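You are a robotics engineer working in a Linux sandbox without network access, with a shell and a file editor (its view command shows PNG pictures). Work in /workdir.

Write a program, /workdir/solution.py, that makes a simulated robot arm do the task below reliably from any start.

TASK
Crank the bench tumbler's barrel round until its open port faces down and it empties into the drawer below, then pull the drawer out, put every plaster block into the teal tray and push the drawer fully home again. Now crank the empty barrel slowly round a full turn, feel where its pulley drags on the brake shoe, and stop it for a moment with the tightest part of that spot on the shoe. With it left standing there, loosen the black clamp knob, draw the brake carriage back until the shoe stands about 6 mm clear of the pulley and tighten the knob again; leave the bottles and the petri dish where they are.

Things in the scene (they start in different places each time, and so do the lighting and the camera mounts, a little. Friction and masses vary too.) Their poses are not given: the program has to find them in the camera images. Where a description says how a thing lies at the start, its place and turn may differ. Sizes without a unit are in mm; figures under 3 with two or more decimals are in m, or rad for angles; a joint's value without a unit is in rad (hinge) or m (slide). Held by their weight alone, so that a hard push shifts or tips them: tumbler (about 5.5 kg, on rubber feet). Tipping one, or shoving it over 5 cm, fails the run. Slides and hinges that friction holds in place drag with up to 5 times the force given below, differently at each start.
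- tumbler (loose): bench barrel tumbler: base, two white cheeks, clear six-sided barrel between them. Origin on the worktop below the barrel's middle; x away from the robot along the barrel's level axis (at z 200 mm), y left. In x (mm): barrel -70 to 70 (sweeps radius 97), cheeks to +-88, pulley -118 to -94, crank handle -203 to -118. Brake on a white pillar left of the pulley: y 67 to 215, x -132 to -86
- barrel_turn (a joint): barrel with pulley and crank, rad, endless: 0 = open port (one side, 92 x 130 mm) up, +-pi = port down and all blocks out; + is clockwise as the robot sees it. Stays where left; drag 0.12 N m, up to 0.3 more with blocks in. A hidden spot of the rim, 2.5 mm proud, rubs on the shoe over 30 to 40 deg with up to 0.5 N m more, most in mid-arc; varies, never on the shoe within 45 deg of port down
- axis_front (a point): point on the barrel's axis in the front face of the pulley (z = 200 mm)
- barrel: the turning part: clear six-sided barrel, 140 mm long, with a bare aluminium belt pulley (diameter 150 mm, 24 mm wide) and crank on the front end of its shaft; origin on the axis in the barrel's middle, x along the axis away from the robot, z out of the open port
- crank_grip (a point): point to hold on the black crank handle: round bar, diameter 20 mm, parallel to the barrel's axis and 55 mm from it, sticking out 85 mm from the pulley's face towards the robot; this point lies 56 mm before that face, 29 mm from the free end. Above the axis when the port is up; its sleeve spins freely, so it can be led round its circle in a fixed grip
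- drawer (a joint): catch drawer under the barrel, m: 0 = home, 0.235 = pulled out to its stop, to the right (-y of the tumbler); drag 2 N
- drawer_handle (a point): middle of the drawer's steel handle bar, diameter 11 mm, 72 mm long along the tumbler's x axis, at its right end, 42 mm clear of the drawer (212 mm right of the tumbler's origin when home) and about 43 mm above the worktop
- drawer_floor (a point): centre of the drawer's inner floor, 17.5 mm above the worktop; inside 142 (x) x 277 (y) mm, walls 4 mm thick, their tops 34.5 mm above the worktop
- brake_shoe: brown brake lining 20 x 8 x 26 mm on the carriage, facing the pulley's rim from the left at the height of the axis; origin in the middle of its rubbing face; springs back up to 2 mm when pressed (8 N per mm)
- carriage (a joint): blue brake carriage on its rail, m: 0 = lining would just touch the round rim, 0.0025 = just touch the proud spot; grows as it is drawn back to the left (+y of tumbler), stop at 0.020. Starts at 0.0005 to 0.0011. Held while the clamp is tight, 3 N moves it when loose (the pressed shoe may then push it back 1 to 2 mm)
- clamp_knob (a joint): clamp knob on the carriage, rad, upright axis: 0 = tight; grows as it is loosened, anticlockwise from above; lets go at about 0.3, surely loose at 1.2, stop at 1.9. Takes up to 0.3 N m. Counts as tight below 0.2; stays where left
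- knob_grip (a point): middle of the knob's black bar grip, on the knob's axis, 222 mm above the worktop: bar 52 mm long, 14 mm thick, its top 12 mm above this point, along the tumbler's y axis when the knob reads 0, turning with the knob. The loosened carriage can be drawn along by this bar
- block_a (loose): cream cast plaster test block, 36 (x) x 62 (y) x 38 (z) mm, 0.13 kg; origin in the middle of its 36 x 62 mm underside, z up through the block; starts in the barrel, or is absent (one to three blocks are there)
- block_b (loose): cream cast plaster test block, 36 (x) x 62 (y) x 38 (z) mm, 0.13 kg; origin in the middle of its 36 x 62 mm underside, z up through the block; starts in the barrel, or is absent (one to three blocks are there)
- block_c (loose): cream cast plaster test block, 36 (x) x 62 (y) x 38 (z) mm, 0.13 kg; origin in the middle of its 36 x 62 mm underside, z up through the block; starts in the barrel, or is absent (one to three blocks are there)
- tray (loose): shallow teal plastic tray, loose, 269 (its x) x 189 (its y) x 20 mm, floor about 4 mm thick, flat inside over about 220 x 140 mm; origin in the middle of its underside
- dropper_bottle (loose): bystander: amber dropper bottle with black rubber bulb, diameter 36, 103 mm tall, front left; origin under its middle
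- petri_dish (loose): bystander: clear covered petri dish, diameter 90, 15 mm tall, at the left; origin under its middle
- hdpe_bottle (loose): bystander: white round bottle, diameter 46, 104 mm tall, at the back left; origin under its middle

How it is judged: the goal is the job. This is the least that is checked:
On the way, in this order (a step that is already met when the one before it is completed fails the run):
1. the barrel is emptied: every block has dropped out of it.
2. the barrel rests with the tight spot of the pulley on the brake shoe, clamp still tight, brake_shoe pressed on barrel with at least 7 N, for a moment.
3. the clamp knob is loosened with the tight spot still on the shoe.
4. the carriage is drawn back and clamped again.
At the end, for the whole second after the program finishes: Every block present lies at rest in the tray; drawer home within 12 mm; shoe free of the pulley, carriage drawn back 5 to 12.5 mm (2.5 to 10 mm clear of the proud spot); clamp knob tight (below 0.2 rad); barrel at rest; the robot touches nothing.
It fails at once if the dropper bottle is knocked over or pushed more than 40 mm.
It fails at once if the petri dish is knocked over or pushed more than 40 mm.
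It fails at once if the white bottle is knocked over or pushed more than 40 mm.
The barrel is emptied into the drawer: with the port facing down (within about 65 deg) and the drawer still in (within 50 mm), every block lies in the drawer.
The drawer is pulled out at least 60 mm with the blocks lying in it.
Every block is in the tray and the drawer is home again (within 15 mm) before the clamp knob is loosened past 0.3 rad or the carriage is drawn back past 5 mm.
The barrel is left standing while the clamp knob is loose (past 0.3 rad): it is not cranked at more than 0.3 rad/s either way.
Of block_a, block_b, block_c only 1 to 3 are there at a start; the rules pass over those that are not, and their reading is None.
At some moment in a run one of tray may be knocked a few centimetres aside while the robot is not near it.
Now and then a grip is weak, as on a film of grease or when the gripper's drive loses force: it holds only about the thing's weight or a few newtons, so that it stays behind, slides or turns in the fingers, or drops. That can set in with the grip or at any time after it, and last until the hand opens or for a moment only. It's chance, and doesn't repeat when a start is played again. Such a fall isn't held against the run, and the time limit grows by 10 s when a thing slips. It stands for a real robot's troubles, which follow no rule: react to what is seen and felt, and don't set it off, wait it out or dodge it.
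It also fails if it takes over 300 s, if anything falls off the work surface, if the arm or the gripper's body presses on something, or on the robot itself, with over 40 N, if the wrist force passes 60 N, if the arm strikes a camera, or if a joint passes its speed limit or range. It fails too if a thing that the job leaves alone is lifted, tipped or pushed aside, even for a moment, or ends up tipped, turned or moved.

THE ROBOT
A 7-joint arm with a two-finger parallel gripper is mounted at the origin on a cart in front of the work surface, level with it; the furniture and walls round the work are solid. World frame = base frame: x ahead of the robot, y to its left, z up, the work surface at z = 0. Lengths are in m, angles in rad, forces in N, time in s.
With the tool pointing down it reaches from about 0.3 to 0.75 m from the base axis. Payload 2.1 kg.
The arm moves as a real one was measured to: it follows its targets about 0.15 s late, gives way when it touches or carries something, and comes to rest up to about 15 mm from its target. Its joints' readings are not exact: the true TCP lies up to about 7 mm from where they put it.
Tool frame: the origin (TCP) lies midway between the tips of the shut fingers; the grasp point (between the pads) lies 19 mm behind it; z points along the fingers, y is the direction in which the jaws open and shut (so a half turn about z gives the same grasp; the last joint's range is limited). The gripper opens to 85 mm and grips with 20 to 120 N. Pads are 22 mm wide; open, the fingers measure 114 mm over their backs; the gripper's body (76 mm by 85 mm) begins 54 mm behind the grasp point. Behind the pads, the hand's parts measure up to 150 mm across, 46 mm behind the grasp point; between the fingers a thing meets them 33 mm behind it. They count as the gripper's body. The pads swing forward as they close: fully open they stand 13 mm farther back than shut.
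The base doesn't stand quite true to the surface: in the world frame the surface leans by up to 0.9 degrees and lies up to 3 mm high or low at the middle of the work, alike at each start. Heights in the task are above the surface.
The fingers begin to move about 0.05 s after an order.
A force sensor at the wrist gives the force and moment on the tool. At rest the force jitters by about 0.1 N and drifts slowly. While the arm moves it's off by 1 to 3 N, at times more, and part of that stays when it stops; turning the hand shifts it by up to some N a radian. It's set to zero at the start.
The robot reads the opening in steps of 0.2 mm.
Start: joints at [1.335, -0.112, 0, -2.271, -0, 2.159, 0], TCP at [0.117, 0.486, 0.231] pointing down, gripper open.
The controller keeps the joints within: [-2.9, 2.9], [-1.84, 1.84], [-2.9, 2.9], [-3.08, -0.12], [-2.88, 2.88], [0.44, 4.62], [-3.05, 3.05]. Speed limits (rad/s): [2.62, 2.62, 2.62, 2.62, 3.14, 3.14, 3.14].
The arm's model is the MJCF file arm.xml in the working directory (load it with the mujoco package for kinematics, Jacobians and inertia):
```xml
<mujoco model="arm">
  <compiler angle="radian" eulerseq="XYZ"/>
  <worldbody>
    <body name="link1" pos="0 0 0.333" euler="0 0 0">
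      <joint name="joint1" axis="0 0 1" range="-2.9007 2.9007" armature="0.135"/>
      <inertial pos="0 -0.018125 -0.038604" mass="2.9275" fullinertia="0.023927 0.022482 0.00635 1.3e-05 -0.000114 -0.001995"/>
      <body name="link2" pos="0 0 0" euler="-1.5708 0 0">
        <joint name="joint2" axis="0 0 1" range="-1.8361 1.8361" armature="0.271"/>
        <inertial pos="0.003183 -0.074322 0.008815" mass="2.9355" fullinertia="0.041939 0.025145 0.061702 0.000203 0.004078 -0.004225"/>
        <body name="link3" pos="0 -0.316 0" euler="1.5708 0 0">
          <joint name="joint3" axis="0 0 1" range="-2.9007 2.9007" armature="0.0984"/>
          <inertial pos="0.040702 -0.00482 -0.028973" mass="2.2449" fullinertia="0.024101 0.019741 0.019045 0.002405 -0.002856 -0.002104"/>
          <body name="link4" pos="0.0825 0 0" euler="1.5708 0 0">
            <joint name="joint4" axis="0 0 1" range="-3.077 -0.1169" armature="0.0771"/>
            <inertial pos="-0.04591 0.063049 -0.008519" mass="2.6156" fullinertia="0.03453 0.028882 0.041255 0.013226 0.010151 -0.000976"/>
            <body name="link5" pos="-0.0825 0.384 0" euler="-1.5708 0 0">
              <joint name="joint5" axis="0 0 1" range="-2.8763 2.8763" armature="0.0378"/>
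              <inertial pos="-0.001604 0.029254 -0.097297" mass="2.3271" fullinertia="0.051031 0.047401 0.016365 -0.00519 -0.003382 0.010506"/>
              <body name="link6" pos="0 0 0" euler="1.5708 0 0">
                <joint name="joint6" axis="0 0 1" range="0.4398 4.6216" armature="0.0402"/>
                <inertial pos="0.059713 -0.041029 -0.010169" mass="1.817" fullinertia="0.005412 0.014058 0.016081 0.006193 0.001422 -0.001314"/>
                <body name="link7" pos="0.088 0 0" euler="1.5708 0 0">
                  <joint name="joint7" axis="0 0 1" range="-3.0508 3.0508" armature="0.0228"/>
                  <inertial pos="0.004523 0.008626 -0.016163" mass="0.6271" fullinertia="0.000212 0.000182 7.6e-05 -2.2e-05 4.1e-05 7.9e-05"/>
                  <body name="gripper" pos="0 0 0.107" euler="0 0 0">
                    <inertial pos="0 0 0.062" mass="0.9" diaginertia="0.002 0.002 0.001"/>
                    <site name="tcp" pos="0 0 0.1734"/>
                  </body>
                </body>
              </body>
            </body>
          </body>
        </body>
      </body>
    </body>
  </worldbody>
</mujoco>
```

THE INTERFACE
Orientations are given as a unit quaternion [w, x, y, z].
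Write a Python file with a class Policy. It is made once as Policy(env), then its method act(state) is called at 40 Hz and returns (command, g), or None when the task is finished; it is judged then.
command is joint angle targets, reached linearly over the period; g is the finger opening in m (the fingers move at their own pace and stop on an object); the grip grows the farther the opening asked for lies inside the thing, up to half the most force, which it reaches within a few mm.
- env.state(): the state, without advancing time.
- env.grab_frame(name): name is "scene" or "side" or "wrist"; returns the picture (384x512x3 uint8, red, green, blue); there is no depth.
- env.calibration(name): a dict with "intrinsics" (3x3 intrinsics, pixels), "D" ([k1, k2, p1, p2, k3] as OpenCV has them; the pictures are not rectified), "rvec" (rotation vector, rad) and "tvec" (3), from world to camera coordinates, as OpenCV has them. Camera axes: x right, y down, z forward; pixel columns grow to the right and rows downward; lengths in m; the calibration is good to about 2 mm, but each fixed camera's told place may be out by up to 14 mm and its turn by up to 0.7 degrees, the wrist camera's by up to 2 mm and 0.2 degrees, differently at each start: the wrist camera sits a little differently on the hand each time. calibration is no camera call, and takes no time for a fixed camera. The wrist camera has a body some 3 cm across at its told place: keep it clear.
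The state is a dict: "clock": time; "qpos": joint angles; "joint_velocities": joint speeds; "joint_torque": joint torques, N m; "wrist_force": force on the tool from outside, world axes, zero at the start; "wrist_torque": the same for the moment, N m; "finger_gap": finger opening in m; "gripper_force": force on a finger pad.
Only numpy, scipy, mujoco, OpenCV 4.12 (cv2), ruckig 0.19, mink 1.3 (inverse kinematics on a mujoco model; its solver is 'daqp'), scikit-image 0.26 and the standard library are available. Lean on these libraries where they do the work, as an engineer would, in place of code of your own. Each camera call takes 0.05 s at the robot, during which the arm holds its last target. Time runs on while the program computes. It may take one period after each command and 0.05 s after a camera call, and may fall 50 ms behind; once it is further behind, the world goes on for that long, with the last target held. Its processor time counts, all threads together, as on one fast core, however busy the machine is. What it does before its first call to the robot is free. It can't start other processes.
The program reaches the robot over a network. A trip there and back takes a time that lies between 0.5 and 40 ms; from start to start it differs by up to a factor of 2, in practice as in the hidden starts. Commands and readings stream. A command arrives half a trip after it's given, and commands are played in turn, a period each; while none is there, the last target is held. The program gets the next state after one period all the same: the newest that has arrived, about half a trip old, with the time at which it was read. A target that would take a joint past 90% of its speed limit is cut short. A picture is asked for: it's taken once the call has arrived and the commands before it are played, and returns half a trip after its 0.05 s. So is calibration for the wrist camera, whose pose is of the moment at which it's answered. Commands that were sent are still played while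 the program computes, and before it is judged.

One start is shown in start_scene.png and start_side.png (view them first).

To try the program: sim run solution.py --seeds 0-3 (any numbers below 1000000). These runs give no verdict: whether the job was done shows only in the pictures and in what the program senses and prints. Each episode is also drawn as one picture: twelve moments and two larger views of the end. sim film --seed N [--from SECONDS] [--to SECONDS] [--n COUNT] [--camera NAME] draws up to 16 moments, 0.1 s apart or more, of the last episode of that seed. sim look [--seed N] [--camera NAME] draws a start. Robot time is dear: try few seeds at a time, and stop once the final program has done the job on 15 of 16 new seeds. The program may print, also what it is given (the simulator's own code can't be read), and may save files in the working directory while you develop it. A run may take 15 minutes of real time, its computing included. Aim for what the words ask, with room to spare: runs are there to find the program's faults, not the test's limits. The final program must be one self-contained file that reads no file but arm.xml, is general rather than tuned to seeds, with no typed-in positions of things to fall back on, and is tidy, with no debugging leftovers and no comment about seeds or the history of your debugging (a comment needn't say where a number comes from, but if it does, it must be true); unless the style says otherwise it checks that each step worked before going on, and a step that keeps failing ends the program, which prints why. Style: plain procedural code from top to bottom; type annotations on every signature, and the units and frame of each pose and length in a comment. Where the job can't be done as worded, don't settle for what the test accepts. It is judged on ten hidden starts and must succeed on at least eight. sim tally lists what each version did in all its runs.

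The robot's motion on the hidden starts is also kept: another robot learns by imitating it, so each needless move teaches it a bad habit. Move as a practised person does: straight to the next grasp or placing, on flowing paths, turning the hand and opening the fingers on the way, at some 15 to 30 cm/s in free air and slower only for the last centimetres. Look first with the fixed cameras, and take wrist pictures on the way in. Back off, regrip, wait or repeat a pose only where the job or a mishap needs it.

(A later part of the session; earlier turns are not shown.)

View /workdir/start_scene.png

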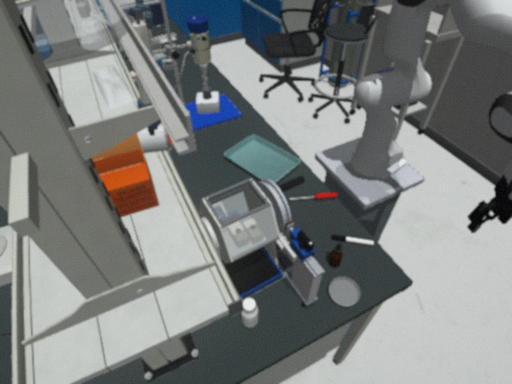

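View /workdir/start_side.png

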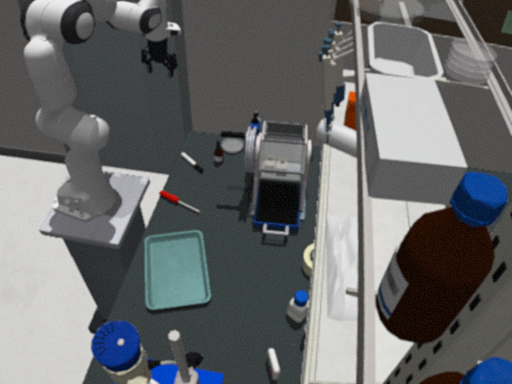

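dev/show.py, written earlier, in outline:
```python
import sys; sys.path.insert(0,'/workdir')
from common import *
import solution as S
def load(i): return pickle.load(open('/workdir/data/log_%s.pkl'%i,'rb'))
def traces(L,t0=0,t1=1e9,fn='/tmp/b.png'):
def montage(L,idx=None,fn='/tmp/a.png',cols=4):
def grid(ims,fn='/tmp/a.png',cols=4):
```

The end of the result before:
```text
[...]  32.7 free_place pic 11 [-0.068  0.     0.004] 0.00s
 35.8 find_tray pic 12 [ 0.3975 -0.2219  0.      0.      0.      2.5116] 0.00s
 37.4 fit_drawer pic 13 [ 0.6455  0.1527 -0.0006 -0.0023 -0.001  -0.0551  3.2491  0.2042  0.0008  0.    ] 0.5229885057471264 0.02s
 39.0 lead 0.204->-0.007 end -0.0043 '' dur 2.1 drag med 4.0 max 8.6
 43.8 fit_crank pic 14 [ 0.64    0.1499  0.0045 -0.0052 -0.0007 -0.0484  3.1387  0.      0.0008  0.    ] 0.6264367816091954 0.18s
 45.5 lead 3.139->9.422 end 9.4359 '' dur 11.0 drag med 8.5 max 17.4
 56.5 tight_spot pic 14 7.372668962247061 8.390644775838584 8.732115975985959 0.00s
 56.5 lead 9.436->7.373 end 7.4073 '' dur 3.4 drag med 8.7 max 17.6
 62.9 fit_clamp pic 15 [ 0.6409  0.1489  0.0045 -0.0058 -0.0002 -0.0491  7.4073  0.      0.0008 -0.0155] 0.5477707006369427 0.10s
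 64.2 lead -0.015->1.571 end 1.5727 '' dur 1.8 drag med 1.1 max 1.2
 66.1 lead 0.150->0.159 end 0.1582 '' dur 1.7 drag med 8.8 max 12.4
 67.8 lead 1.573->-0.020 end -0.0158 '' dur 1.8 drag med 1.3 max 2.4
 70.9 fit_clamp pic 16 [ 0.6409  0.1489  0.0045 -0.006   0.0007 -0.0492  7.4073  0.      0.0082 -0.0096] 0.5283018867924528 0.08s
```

```bash
cd /workdir/dev && python - <<'E'
from show import *
for i,(a,b) in (('08005',(28.6,30.6)),('98942',(25.5,28.2))):
    L=load(i); print(i)
    if i=='98942': summary(L)
    for st,r,ref,act,_ in L['ticks']:
        if a<st['clock']<b and int(st['clock']*40)%3==0: print('%.2f'%st['clock'],act[:3],'gap %.4f gf %.1f'%(st['finger_gap'],st['gripper_force']),st['wrist_force'],r[1])
E
```

View /workdir/pics/film_27_15.png

```text
08005
28.66 [ 0.6594 -0.132   0.0618] gap 0.0839 gf 0.0 [-0.1596  0.6413  0.2921] 0.08399999999999999
28.73 [ 0.6609 -0.1322  0.0544] gap 0.0839 gf 0.0 [-0.28    0.6997  0.1082] 0.08399999999999999
28.81 [ 0.6624 -0.1324  0.0471] gap 0.0839 gf 0.0 [-0.236   0.3306  0.188 ] 0.08399999999999999
28.88 [ 0.6635 -0.1325  0.0419] gap 0.0839 gf 0.0 [-0.0259  0.5858 -0.7618] 0.08399999999999999
28.96 [ 0.6638 -0.1325  0.0404] gap 0.0839 gf 0.0 [-0.2058  0.362  -0.557 ] 0.08399999999999999
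29.03 [ 0.6643 -0.1326  0.0408] gap 0.0839 gf 0.0 [-0.2557  0.295   0.7959] 0.0
29.11 [ 0.6646 -0.1326  0.041 ] gap 0.0827 gf 0.0 [0.1457 0.3665 0.232 ] 0.0
29.18 [ 0.6646 -0.1325  0.041 ] gap 0.0729 gf 0.0 [-0.0625  0.3683  0.1682] 0.0
29.26 [ 0.6648 -0.1319  0.0411] gap 0.0622 gf 0.5 [0.1694 1.4112 0.9849] 0.0
29.33 [ 0.6653 -0.1319  0.0416] gap 0.0612 gf 65.1 [-0.4531  0.3239 -0.8234] 0.0
29.42 [ 0.6652 -0.1318  0.0414] gap 0.0612 gf 65.6 [-1.3217  0.6216  2.0516] 0.0
29.49 [ 0.6652 -0.1318  0.0414] gap 0.0612 gf 65.5 [-0.9476  0.456   1.7792] 0.0
29.57 [ 0.6653 -0.1319  0.0415] gap 0.0618 gf 13.7 [-0.3739  0.6605 -1.5184] 0.0
29.64 [ 0.6651 -0.1317  0.0434] gap 0.0619 gf 7.9 [-0.2848 -0.0631 -2.6632] 0.0
29.72 [ 0.665  -0.1316  0.0512] gap 0.0619 gf 6.0 [-0.6441  0.2334 -2.7983] 0.0
29.79 [ 0.6654 -0.1316  0.0661] gap 0.0619 gf 2.9 [ 0.1008 -0.2991 -1.5472] 0.0
29.87 [ 0.6659 -0.1317  0.0858] gap 0.0534 gf 0.0 [-0.2769  0.4719  0.1019] 0.0
29.94 [ 0.6659 -0.1314  0.1061] gap 0.0418 gf 0.0 [ 0.3652 -0.4557  0.8078] 0.049608
30.02 [ 0.6649 -0.1316  0.1234] gap 0.0485 gf 0.0 [0.6294 1.0096 1.565 ] 0.049608
30.09 [ 0.6639 -0.1327  0.1337] gap 0.0496 gf 0.0 [-0.389   0.4577  1.9973] 0.049608
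30.17 [ 0.6634 -0.1336  0.1356] gap 0.0496 gf 0.0 [-0.4931  0.5005  1.0352] 0.049608
30.24 [ 0.6628 -0.1338  0.1341] gap 0.0496 gf 0.0 [-0.0934  0.2394 -1.0885] 0.049608
30.32 [ 0.6627 -0.1337  0.1349] gap 0.0496 gf 0.0 [ 0.5918  0.1568 -0.8352] 0.049608
30.39 [ 0.6603 -0.132   0.1379] gap 0.0496 gf 0.0 [ 0.128  -1.0555 -1.158 ] 0.049608
30.47 [ 0.655  -0.1268  0.1452] gap 0.0496 gf 0.0 [-0.2428  0.4394 -0.9461] 0.049608
30.54 [ 0.6481 -0.1197  0.1565] gap 0.0496 gf 0.0 [-0.7328 -0.1247 -1.0444] 0.085
98942
  0.0 spot_tumbler pic 0 [ 0.5852  0.1432  0.      0.      0.     -0.08    0.      0.      0.0008  0.    ] 0.11s
  2.5 fit_crank pic 1 [ 0.5913  0.1196  0.0045 -0.0017  0.0012 -0.0969  0.0153  0.      0.0008  0.    ] 0.7560975609756098 0.50s
  4.3 lead 0.015->3.142 end 3.1946 '' dur 3.0 drag med 9.5 max 19.8
  7.6 find_tray pic 2 [ 0.3632 -0.2074  0.      0.      0.      0.0179] 0.12s
  7.6 tray_shift pic 2 [-0.045  0.     0.   ] 0.01s
 11.4 find_tray pic 3 [ 0.3181 -0.2128  0.      0.      0.     -0.0119] 0.12s
 13.7 fit_drawer pic 4 [ 0.5933  0.1194  0.0029 -0.0016  0.0012 -0.09    3.1946 -0.011   0.0008  0.    ] 0.3505747126436782 0.03s
 15.3 lead 0.000->0.200 end 0.2023 '' dur 1.8 drag med 9.1 max 11.5
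 19.0 fit_drawer pic 5 [ 0.5938  0.1306  0.0014 -0.0014  0.0001 -0.0796  3.1946  0.2081  0.0008  0.    ] 0.7090909090909091 0.02s
 19.0 blocks pic 5 [([0.616, -0.129, 0.038, 0.0, 0.0, 2.993], 0.49), ([0.568, -0.158, 0.038, 0.0, 0.0, 2.993], 0.54), ([0.534, -0.124, 0.038, 0.0, -0.0, -0.058], 0.64)] 0.10s
 19.0 grasp [ 0.5683 -0.1575  0.0402 -0.     -0.     -0.1481] 0.062 0.084 0.04s
 20.8 find_tray pic 6 [ 0.3163 -0.2125  0.      0.      0.     -0.0148] 0.01s
 20.8 free_place pic 6 [-0.068  0.     0.004] 0.00s
 23.9 find_tray pic 7 [ 0.3176 -0.2128  0.      0.      0.     -0.0106] 0.01s
 23.9 grasp [ 0.5336 -0.124   0.0405 -0.     -0.     -0.058 ] 0.062 0.084 0.05s
 27.0 find_tray pic 8 [ 0.3168 -0.2124  0.      0.      0.     -0.0148] 0.01s
 27.0 free_place pic 8 [-0.012  0.     0.004] 0.01s
 28.7 fit_drawer pic 9 [ 0.594   0.1307  0.0012 -0.0017 -0.0009 -0.0796  3.1946  0.2086  0.0008  0.    ] 0.7393939393939394 0.02s
 28.7 blocks pic 9 [([0.614, -0.13, 0.043, 0.057, 0.177, 3.049], 0.84), ([0.533, -0.128, 0.037, 0.0, -0.001, -0.056], 0.87)] 0.08s
 28.7 grasp [ 0.5328 -0.1275  0.0401 -0.     -0.     -0.0562] 0.062 0.084 0.04s
 30.4 find_tray pic 10 [ 0.3166 -0.2123  0.      0.      0.     -0.0166] 0.00s
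 30.4 free_place pic 10 [-0.012  0.015  0.004] 0.00s
 33.2 find_tray pic 11 [ 0.3163 -0.2129  0.      0.      0.     -0.0062] 0.01s
 33.2 grasp [ 0.6136 -0.1298  0.0499 -0.0057 -0.0551 -0.1028] 0.062 0.084 0.01s
 36.3 find_tray pic 12 [ 0.3052 -0.2145  0.      0.      0.     -0.0108] 0.01s
 36.3 free_place pic 12 [0.044 0.    0.004] 0.00s
 39.3 find_tray pic 13 [ 0.3037 -0.2153  0.      0.      0.     -0.0068] 0.01s
 41.1 fit_drawer pic 14 [ 0.5953  0.1304  0.0002 -0.0011 -0.0006 -0.0757  3.1946  0.206   0.0008  0.    ] 0.43103448275862066 0.02s
 42.6 lead 0.206->-0.007 end -0.0055 '' dur 2.1 drag med 9.1 max 13.7
 47.4 fit_crank pic 15 [ 0.59    0.1264  0.0042 -0.0053  0.0005 -0.0712  3.0628  0.      0.0008  0.    ] 0.6045197740112994 0.32s
 49.1 lead 3.063->9.346 end 9.3562 '' dur 11.0 drag med 7.7 max 16.5
 60.2 tight_spot pic 15 7.70129674078977 7.850903037940177 8.225493670842226 0.00s
 60.2 lead 9.356->7.701 end 7.7376 '' dur 3.8 drag med 8.6 max 16.8
 67.0 fit_clamp pic 16 [ 0.5887  0.1275  0.0045 -0.0059  0.0009 -0.0718  7.7376  0.      0.0008 -0.0097] 0.4838709677419355 0.09s
 68.4 lead -0.010->1.571 end 1.5729 '' dur 1.8 drag med 1.1 max 1.2
 70.3 lead 0.150->0.159 end 0.1585 '' dur 1.5 drag med 7.5 max 10.5
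 71.8 lead 1.573->-0.020 end -0.0158 '' dur 1.8 drag med 1.2 max 2.4
 74.9 fit_clamp pic 17 [ 0.5887  0.1275  0.0045 -0.0061  0.0013 -0.0718  7.7376  0.      0.0085 -0.0086] 0.49056603773584906 0.04s
25.57 [ 0.4789 -0.1476  0.1031] gap 0.0839 gf 0.0 [-0.0229 -0.1066  0.6194] 0.08399999999999999
25.65 [ 0.4981 -0.14    0.1026] gap 0.0839 gf 0.0 [ 0.6262 -0.406  -0.4152] 0.08399999999999999
25.73 [ 0.5148 -0.1332  0.1021] gap 0.0839 gf 0.0 [ 1.3788 -0.5225 -0.7487] 0.08399999999999999
25.80 [ 0.5265 -0.1283  0.1014] gap 0.0839 gf 0.0 [1.7108 0.1051 0.7462] 0.08399999999999999
25.88 [ 0.5325 -0.1256  0.1003] gap 0.0839 gf 0.0 [1.3051 0.091  0.9963] 0.08399999999999999
25.95 [ 0.5335 -0.1247  0.0967] gap 0.0839 gf 0.0 [ 0.7702 -0.0739  1.0131] 0.08399999999999999
26.02 [ 0.534  -0.1248  0.0899] gap 0.0839 gf 0.0 [ 0.0651 -0.1663  1.2568] 0.08399999999999999
26.10 [ 0.5345 -0.1247  0.0817] gap 0.0839 gf 0.0 [ 0.1591 -0.4639  1.0188] 0.08399999999999999
26.18 [ 0.5347 -0.1246  0.0736] gap 0.0839 gf 0.0 [ 0.3671 -0.457   0.4341] 0.08399999999999999
26.25 [ 0.5347 -0.1245  0.0658] gap 0.0839 gf 0.0 [ 0.5409 -0.7304  0.2153] 0.08399999999999999
26.32 [ 0.5346 -0.1245  0.0583] gap 0.0839 gf 0.0 [ 0.2208 -0.6876  0.216 ] 0.08399999999999999
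26.40 [ 0.5344 -0.1244  0.051 ] gap 0.0839 gf 0.0 [-0.4468 -0.6258  0.2493] 0.08399999999999999
26.48 [ 0.5342 -0.1244  0.0443] gap 0.0839 gf 0.0 [ 0.2482 -0.8146 -0.4594] 0.08399999999999999
26.55 [ 0.5342 -0.1244  0.0404] gap 0.0839 gf 0.0 [-0.0573 -0.6245 -0.491 ] 0.08399999999999999
26.62 [ 0.5344 -0.1244  0.0401] gap 0.0839 gf 0.0 [ 0.0611 -0.4459  0.4825] 0.08399999999999999
26.70 [ 0.535  -0.1245  0.0404] gap 0.0839 gf 0.0 [ 0.3073 -0.6106  0.4448] 0.0
26.77 [ 0.535  -0.1245  0.0405] gap 0.0796 gf 0.0 [ 0.3617 -0.5965  0.1981] 0.0
26.85 [ 0.535  -0.1244  0.0404] gap 0.0694 gf 0.5 [0.5655 0.4279 1.1933] 0.0
26.93 [ 0.5353 -0.1241  0.0408] gap 0.0612 gf 65.1 [ 0.5947 -0.1552  0.1078] 0.0
27.08 [ 0.5356 -0.1241  0.0407] gap 0.0612 gf 65.4 [-0.3181 -0.6164  1.9838] 0.0
27.16 [ 0.5356 -0.1242  0.0407] gap 0.0612 gf 65.4 [-0.0952 -0.5547  1.9456] 0.0
27.23 [ 0.5354 -0.1241  0.0409] gap 0.0619 gf 9.1 [ 0.0826 -0.276  -1.214 ] 0.0
27.31 [ 0.5346 -0.1239  0.0446] gap 0.0619 gf 6.6 [-0.3786 -0.9924 -1.9834] 0.0
27.38 [ 0.5346 -0.1239  0.055 ] gap 0.0619 gf 4.6 [ 0.1391 -0.6345 -1.653 ] 0.0
27.46 [ 0.5349 -0.124   0.0707] gap 0.0613 gf 0.0 [-1.0973  0.0928  0.37  ] 0.0
27.53 [ 0.5348 -0.124   0.0879] gap 0.0502 gf 0.0 [ 0.3864 -0.2367  0.2411] 0.050232
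27.61 [ 0.534  -0.1239  0.1032] gap 0.0426 gf 0.0 [ 0.2121 -0.5139  0.4156] 0.050232
27.68 [ 0.5318 -0.1248  0.1138] gap 0.0501 gf 0.0 [-0.075  -0.4635  1.7159] 0.050232
27.76 [ 0.5299 -0.126   0.1183] gap 0.0502 gf 0.0 [-0.0835 -0.3869  1.6418] 0.050232
27.83 [ 0.5287 -0.1265  0.1179] gap 0.0502 gf 0.0 [ 0.4458 -0.7719 -0.2152] 0.050232
27.91 [ 0.5278 -0.1264  0.1172] gap 0.0502 gf 0.0 [ 0.2577 -0.4745 -0.273 ] 0.050232
27.98 [ 0.5289 -0.1266  0.1187] gap 0.0502 gf 0.0 [-1.2387  0.0676 -0.9035] 0.050232
28.06 [ 0.5339 -0.1274  0.1246] gap 0.0502 gf 0.0 [-1.2495 -0.5735 -1.3363] 0.050232
28.13 [ 0.5423 -0.1276  0.1356] gap 0.0502 gf 0.0 [-1.1293 -0.666  -1.1504] 0.050232
```

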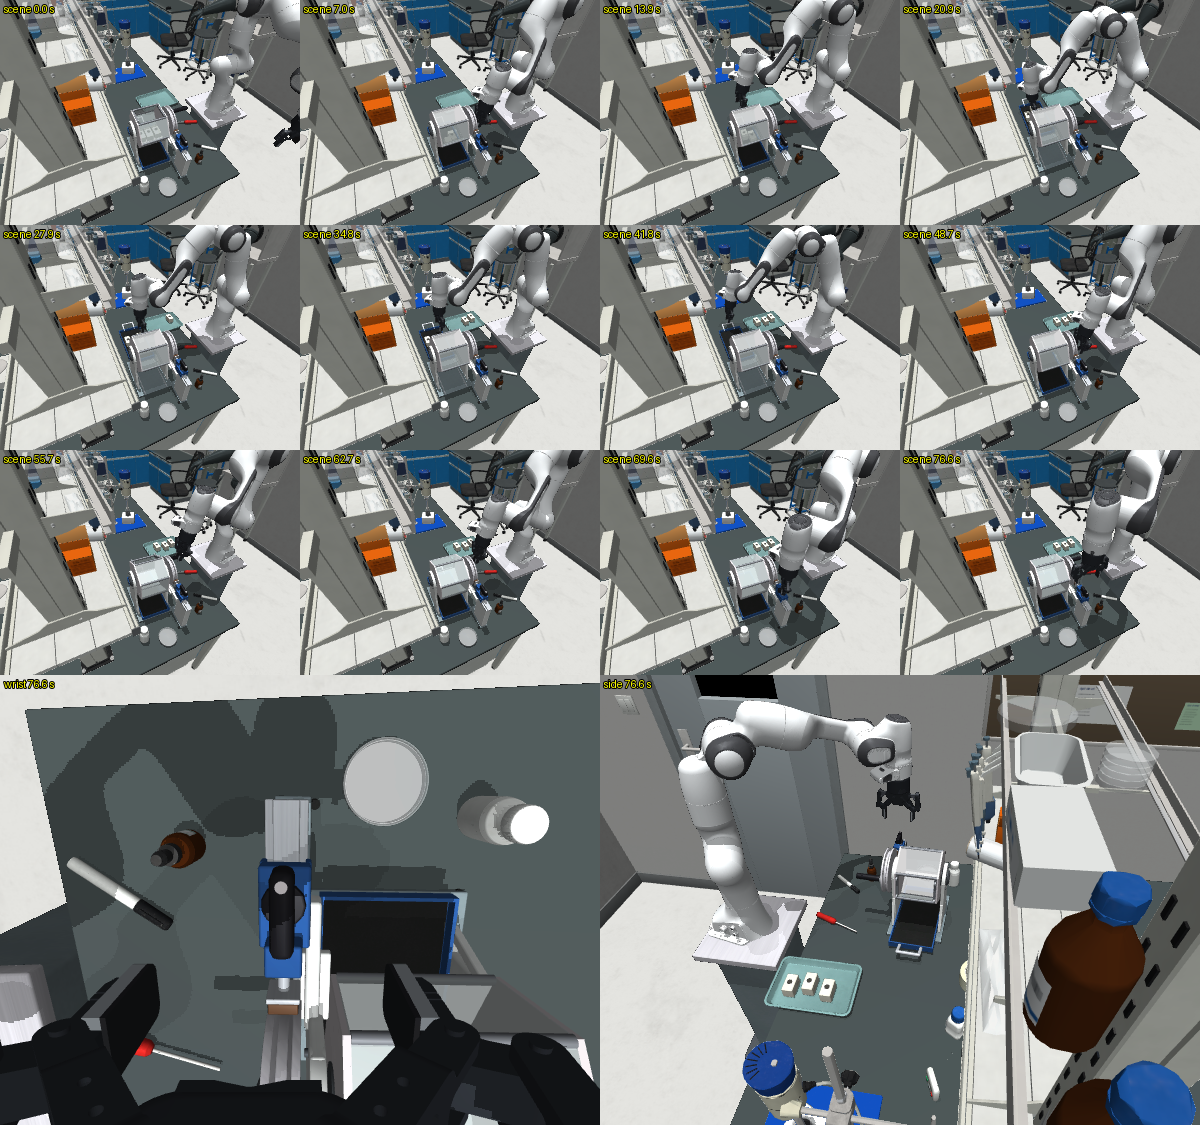

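```bash
cd /workdir && sim tally; sim --help; cd dev; python - <<'E'
from show import *
ims=[]
for i in ('08005','08338','25192'):
    L=load(i); ims+=[L['pics'][0][1][:,:,::-1]]+[p[1][:,:,::-1] for p in L['pics'][-3:]]
grid(ims)
L=load('98942')
for st,r,ref,act,_ in L['ticks']:
    if 32.3<st['clock']<34.6 and int(st['clock']*40)%3==0: print('%.2f'%st['clock'],act[:3],'gap %.4f gf %.1f'%(st['finger_gap'],st['gripper_force']),st['wrist_force'],r[1])
E
```

View /tmp/a.png

```text
version 1, dev/probe0.py: 2 runs, on seeds 0-1; peak wrist force 0 N, highest fall 0 mm, largest shift of a thing to be left alone 0 mm
version 2, dev/probe0.py: 6 runs, on seeds 2-7; peak wrist force 0 N, highest fall 0 mm, largest shift of a thing to be left alone 0 mm
version 3, dev/probe1.py: 1 runs, on seeds 1; peak wrist force 2 N, highest fall 0 mm, largest shift of a thing to be left alone 0 mm
version 4, dev/run.py: 2 runs, on seeds 3-4; peak wrist force 19 N, highest fall 41 mm, largest shift of a thing to be left alone 0 mm
version 5, dev/run.py: 2 runs, on seeds 4-5; peak wrist force 21 N, highest fall 52 mm, largest shift of a thing to be left alone 0 mm
version 6, dev/run.py: 3 runs, on seeds 0,2,5; peak wrist force 18 N, highest fall 56 mm, largest shift of a thing to be left alone 0 mm
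version 7, dev/runA.py: 1 runs, on seeds 3; peak wrist force 19 N, highest fall 64 mm, largest shift of a thing to be left alone 0 mm
version 8, dev/runB.py: 1 runs, on seeds 1; peak wrist force 14 N, highest fall 4 mm, largest shift of a thing to be left alone 0 mm
version 9, dev/runB.py: 1 runs, on seeds 1; peak wrist force 16 N, highest fall 67 mm, largest shift of a thing to be left alone 0 mm
version 10, dev/run.py: 4 runs, on seeds 10-13; peak wrist force 21 N, highest fall 63 mm, largest shift of a thing to be left alone 0 mm
version 11, dev/run.py: 4 runs, on seeds 12,14-16; peak wrist force 22 N, highest fall 62 mm, largest shift of a thing to be left alone 0 mm
The program as it stands hasn't run.
usage: sim [-h] {run,look,film,tally} ...

positional arguments:
  {run,look,film,tally}

options:
  -h, --help            show this help message and exit
32.34 [ 0.3081 -0.2205  0.0798] gap 0.0610 gf 70.8 [ 0.5817  0.1762 -0.8674] 0.0
32.42 [ 0.3079 -0.2206  0.0618] gap 0.0610 gf 70.8 [ 0.0829 -1.3398 -2.5195] 0.0
32.49 [ 0.3073 -0.2205  0.0465] gap 0.0610 gf 70.8 [ 0.2193 -0.64   -2.2811] 0.0
32.57 [ 0.3074 -0.2208  0.0366] gap 0.0610 gf 70.8 [ 0.1807 -0.0831 -2.1763] 0.0
32.64 [ 0.3081 -0.2212  0.033 ] gap 0.0610 gf 70.8 [ 0.0812 -0.4935 -1.6366] 0.0
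32.72 [ 0.3085 -0.2215  0.0323] gap 0.0610 gf 70.8 [ 0.2169 -0.3812 -0.6365] 0.0
32.79 [ 0.3085 -0.2215  0.0312] gap 0.0610 gf 70.8 [ 0.0675 -0.1855 -0.2798] 0.0
32.87 [ 0.3085 -0.2217  0.0305] gap 0.0610 gf 71.4 [0.3607 0.1736 2.0499] 0.0
32.94 [ 0.3087 -0.2218  0.0304] gap 0.0610 gf 72.6 [-2.5951  1.8436  8.6559] 0.07599600000000001
33.02 [ 0.3088 -0.222   0.0309] gap 0.0624 gf 0.0 [0.3716 0.1685 0.237 ] 0.07599600000000001
33.09 [ 0.3084 -0.2217  0.0305] gap 0.0725 gf 0.0 [-0.2063  0.0248 -0.4023] 0.07599600000000001
33.17 [ 0.3085 -0.2218  0.0306] gap 0.0760 gf 0.0 [ 0.2621 -0.2575  0.5602] 0.07599600000000001
33.31 [ 0.3085 -0.2219  0.0306] gap 0.0760 gf 0.0 [ 0.1155 -0.3187  0.4297] 0.07599600000000001
33.38 [ 0.3085 -0.2219  0.0307] gap 0.0760 gf 0.0 [ 0.2495 -0.2582  0.3446] 0.07599600000000001
33.46 [ 0.3087 -0.222   0.0316] gap 0.0760 gf 0.0 [ 0.1264  0.084  -0.6071] 0.07599600000000001
33.53 [ 0.309  -0.2222  0.0361] gap 0.0760 gf 0.0 [ 0.3977 -0.4265 -1.4886] 0.07599600000000001
33.61 [ 0.3091 -0.2223  0.0465] gap 0.0760 gf 0.0 [-0.0641 -0.5678 -1.1926] 0.07599600000000001
33.68 [ 0.3094 -0.2226  0.0621] gap 0.0760 gf 0.0 [ 0.0499 -0.9759 -0.0655] 0.08399999999999999
33.76 [ 0.3095 -0.2227  0.0797] gap 0.0805 gf 0.0 [ 0.0113 -0.9163  0.6464] 0.08399999999999999
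33.83 [ 0.3092 -0.2225  0.0958] gap 0.0839 gf 0.0 [-0.0994 -0.0424  0.693 ] 0.08399999999999999
33.91 [ 0.3109 -0.2222  0.1083] gap 0.0839 gf 0.0 [-0.8828 -0.9864  1.6572] 0.08399999999999999
33.98 [ 0.3177 -0.2201  0.1147] gap 0.0839 gf 0.0 [-1.8913 -0.7502  1.4376] 0.08399999999999999
34.06 [ 0.3304 -0.2157  0.1159] gap 0.0839 gf 0.0 [-2.1555 -0.8054  0.6799] 0.08399999999999999
34.13 [ 0.3477 -0.2099  0.1147] gap 0.0839 gf 0.0 [-1.4606 -0.6355 -0.3977] 0.08399999999999999
34.21 [ 0.3682 -0.2043  0.114 ] gap 0.0839 gf 0.0 [ 0.1766 -0.5731 -0.3708] 0.08399999999999999
34.28 [ 0.3889 -0.1989  0.114 ] gap 0.0839 gf 0.0 [-0.1042 -1.0329 -0.039 ] 0.08399999999999999
34.36 [ 0.4088 -0.1933  0.114 ] gap 0.0839 gf 0.0 [ 0.3461 -0.3046  0.5056] 0.08399999999999999
34.43 [ 0.4285 -0.1874  0.1141] gap 0.0839 gf 0.0 [-0.7291 -0.9605  0.3451] 0.08399999999999999
34.51 [ 0.4483 -0.1811  0.1141] gap 0.0839 gf 0.0 [-1.0446 -0.5305  0.0814] 0.08399999999999999
34.58 [ 0.4683 -0.1747  0.114 ] gap 0.0839 gf 0.0 [-0.4255 -1.3102  0.3973] 0.08399999999999999
```

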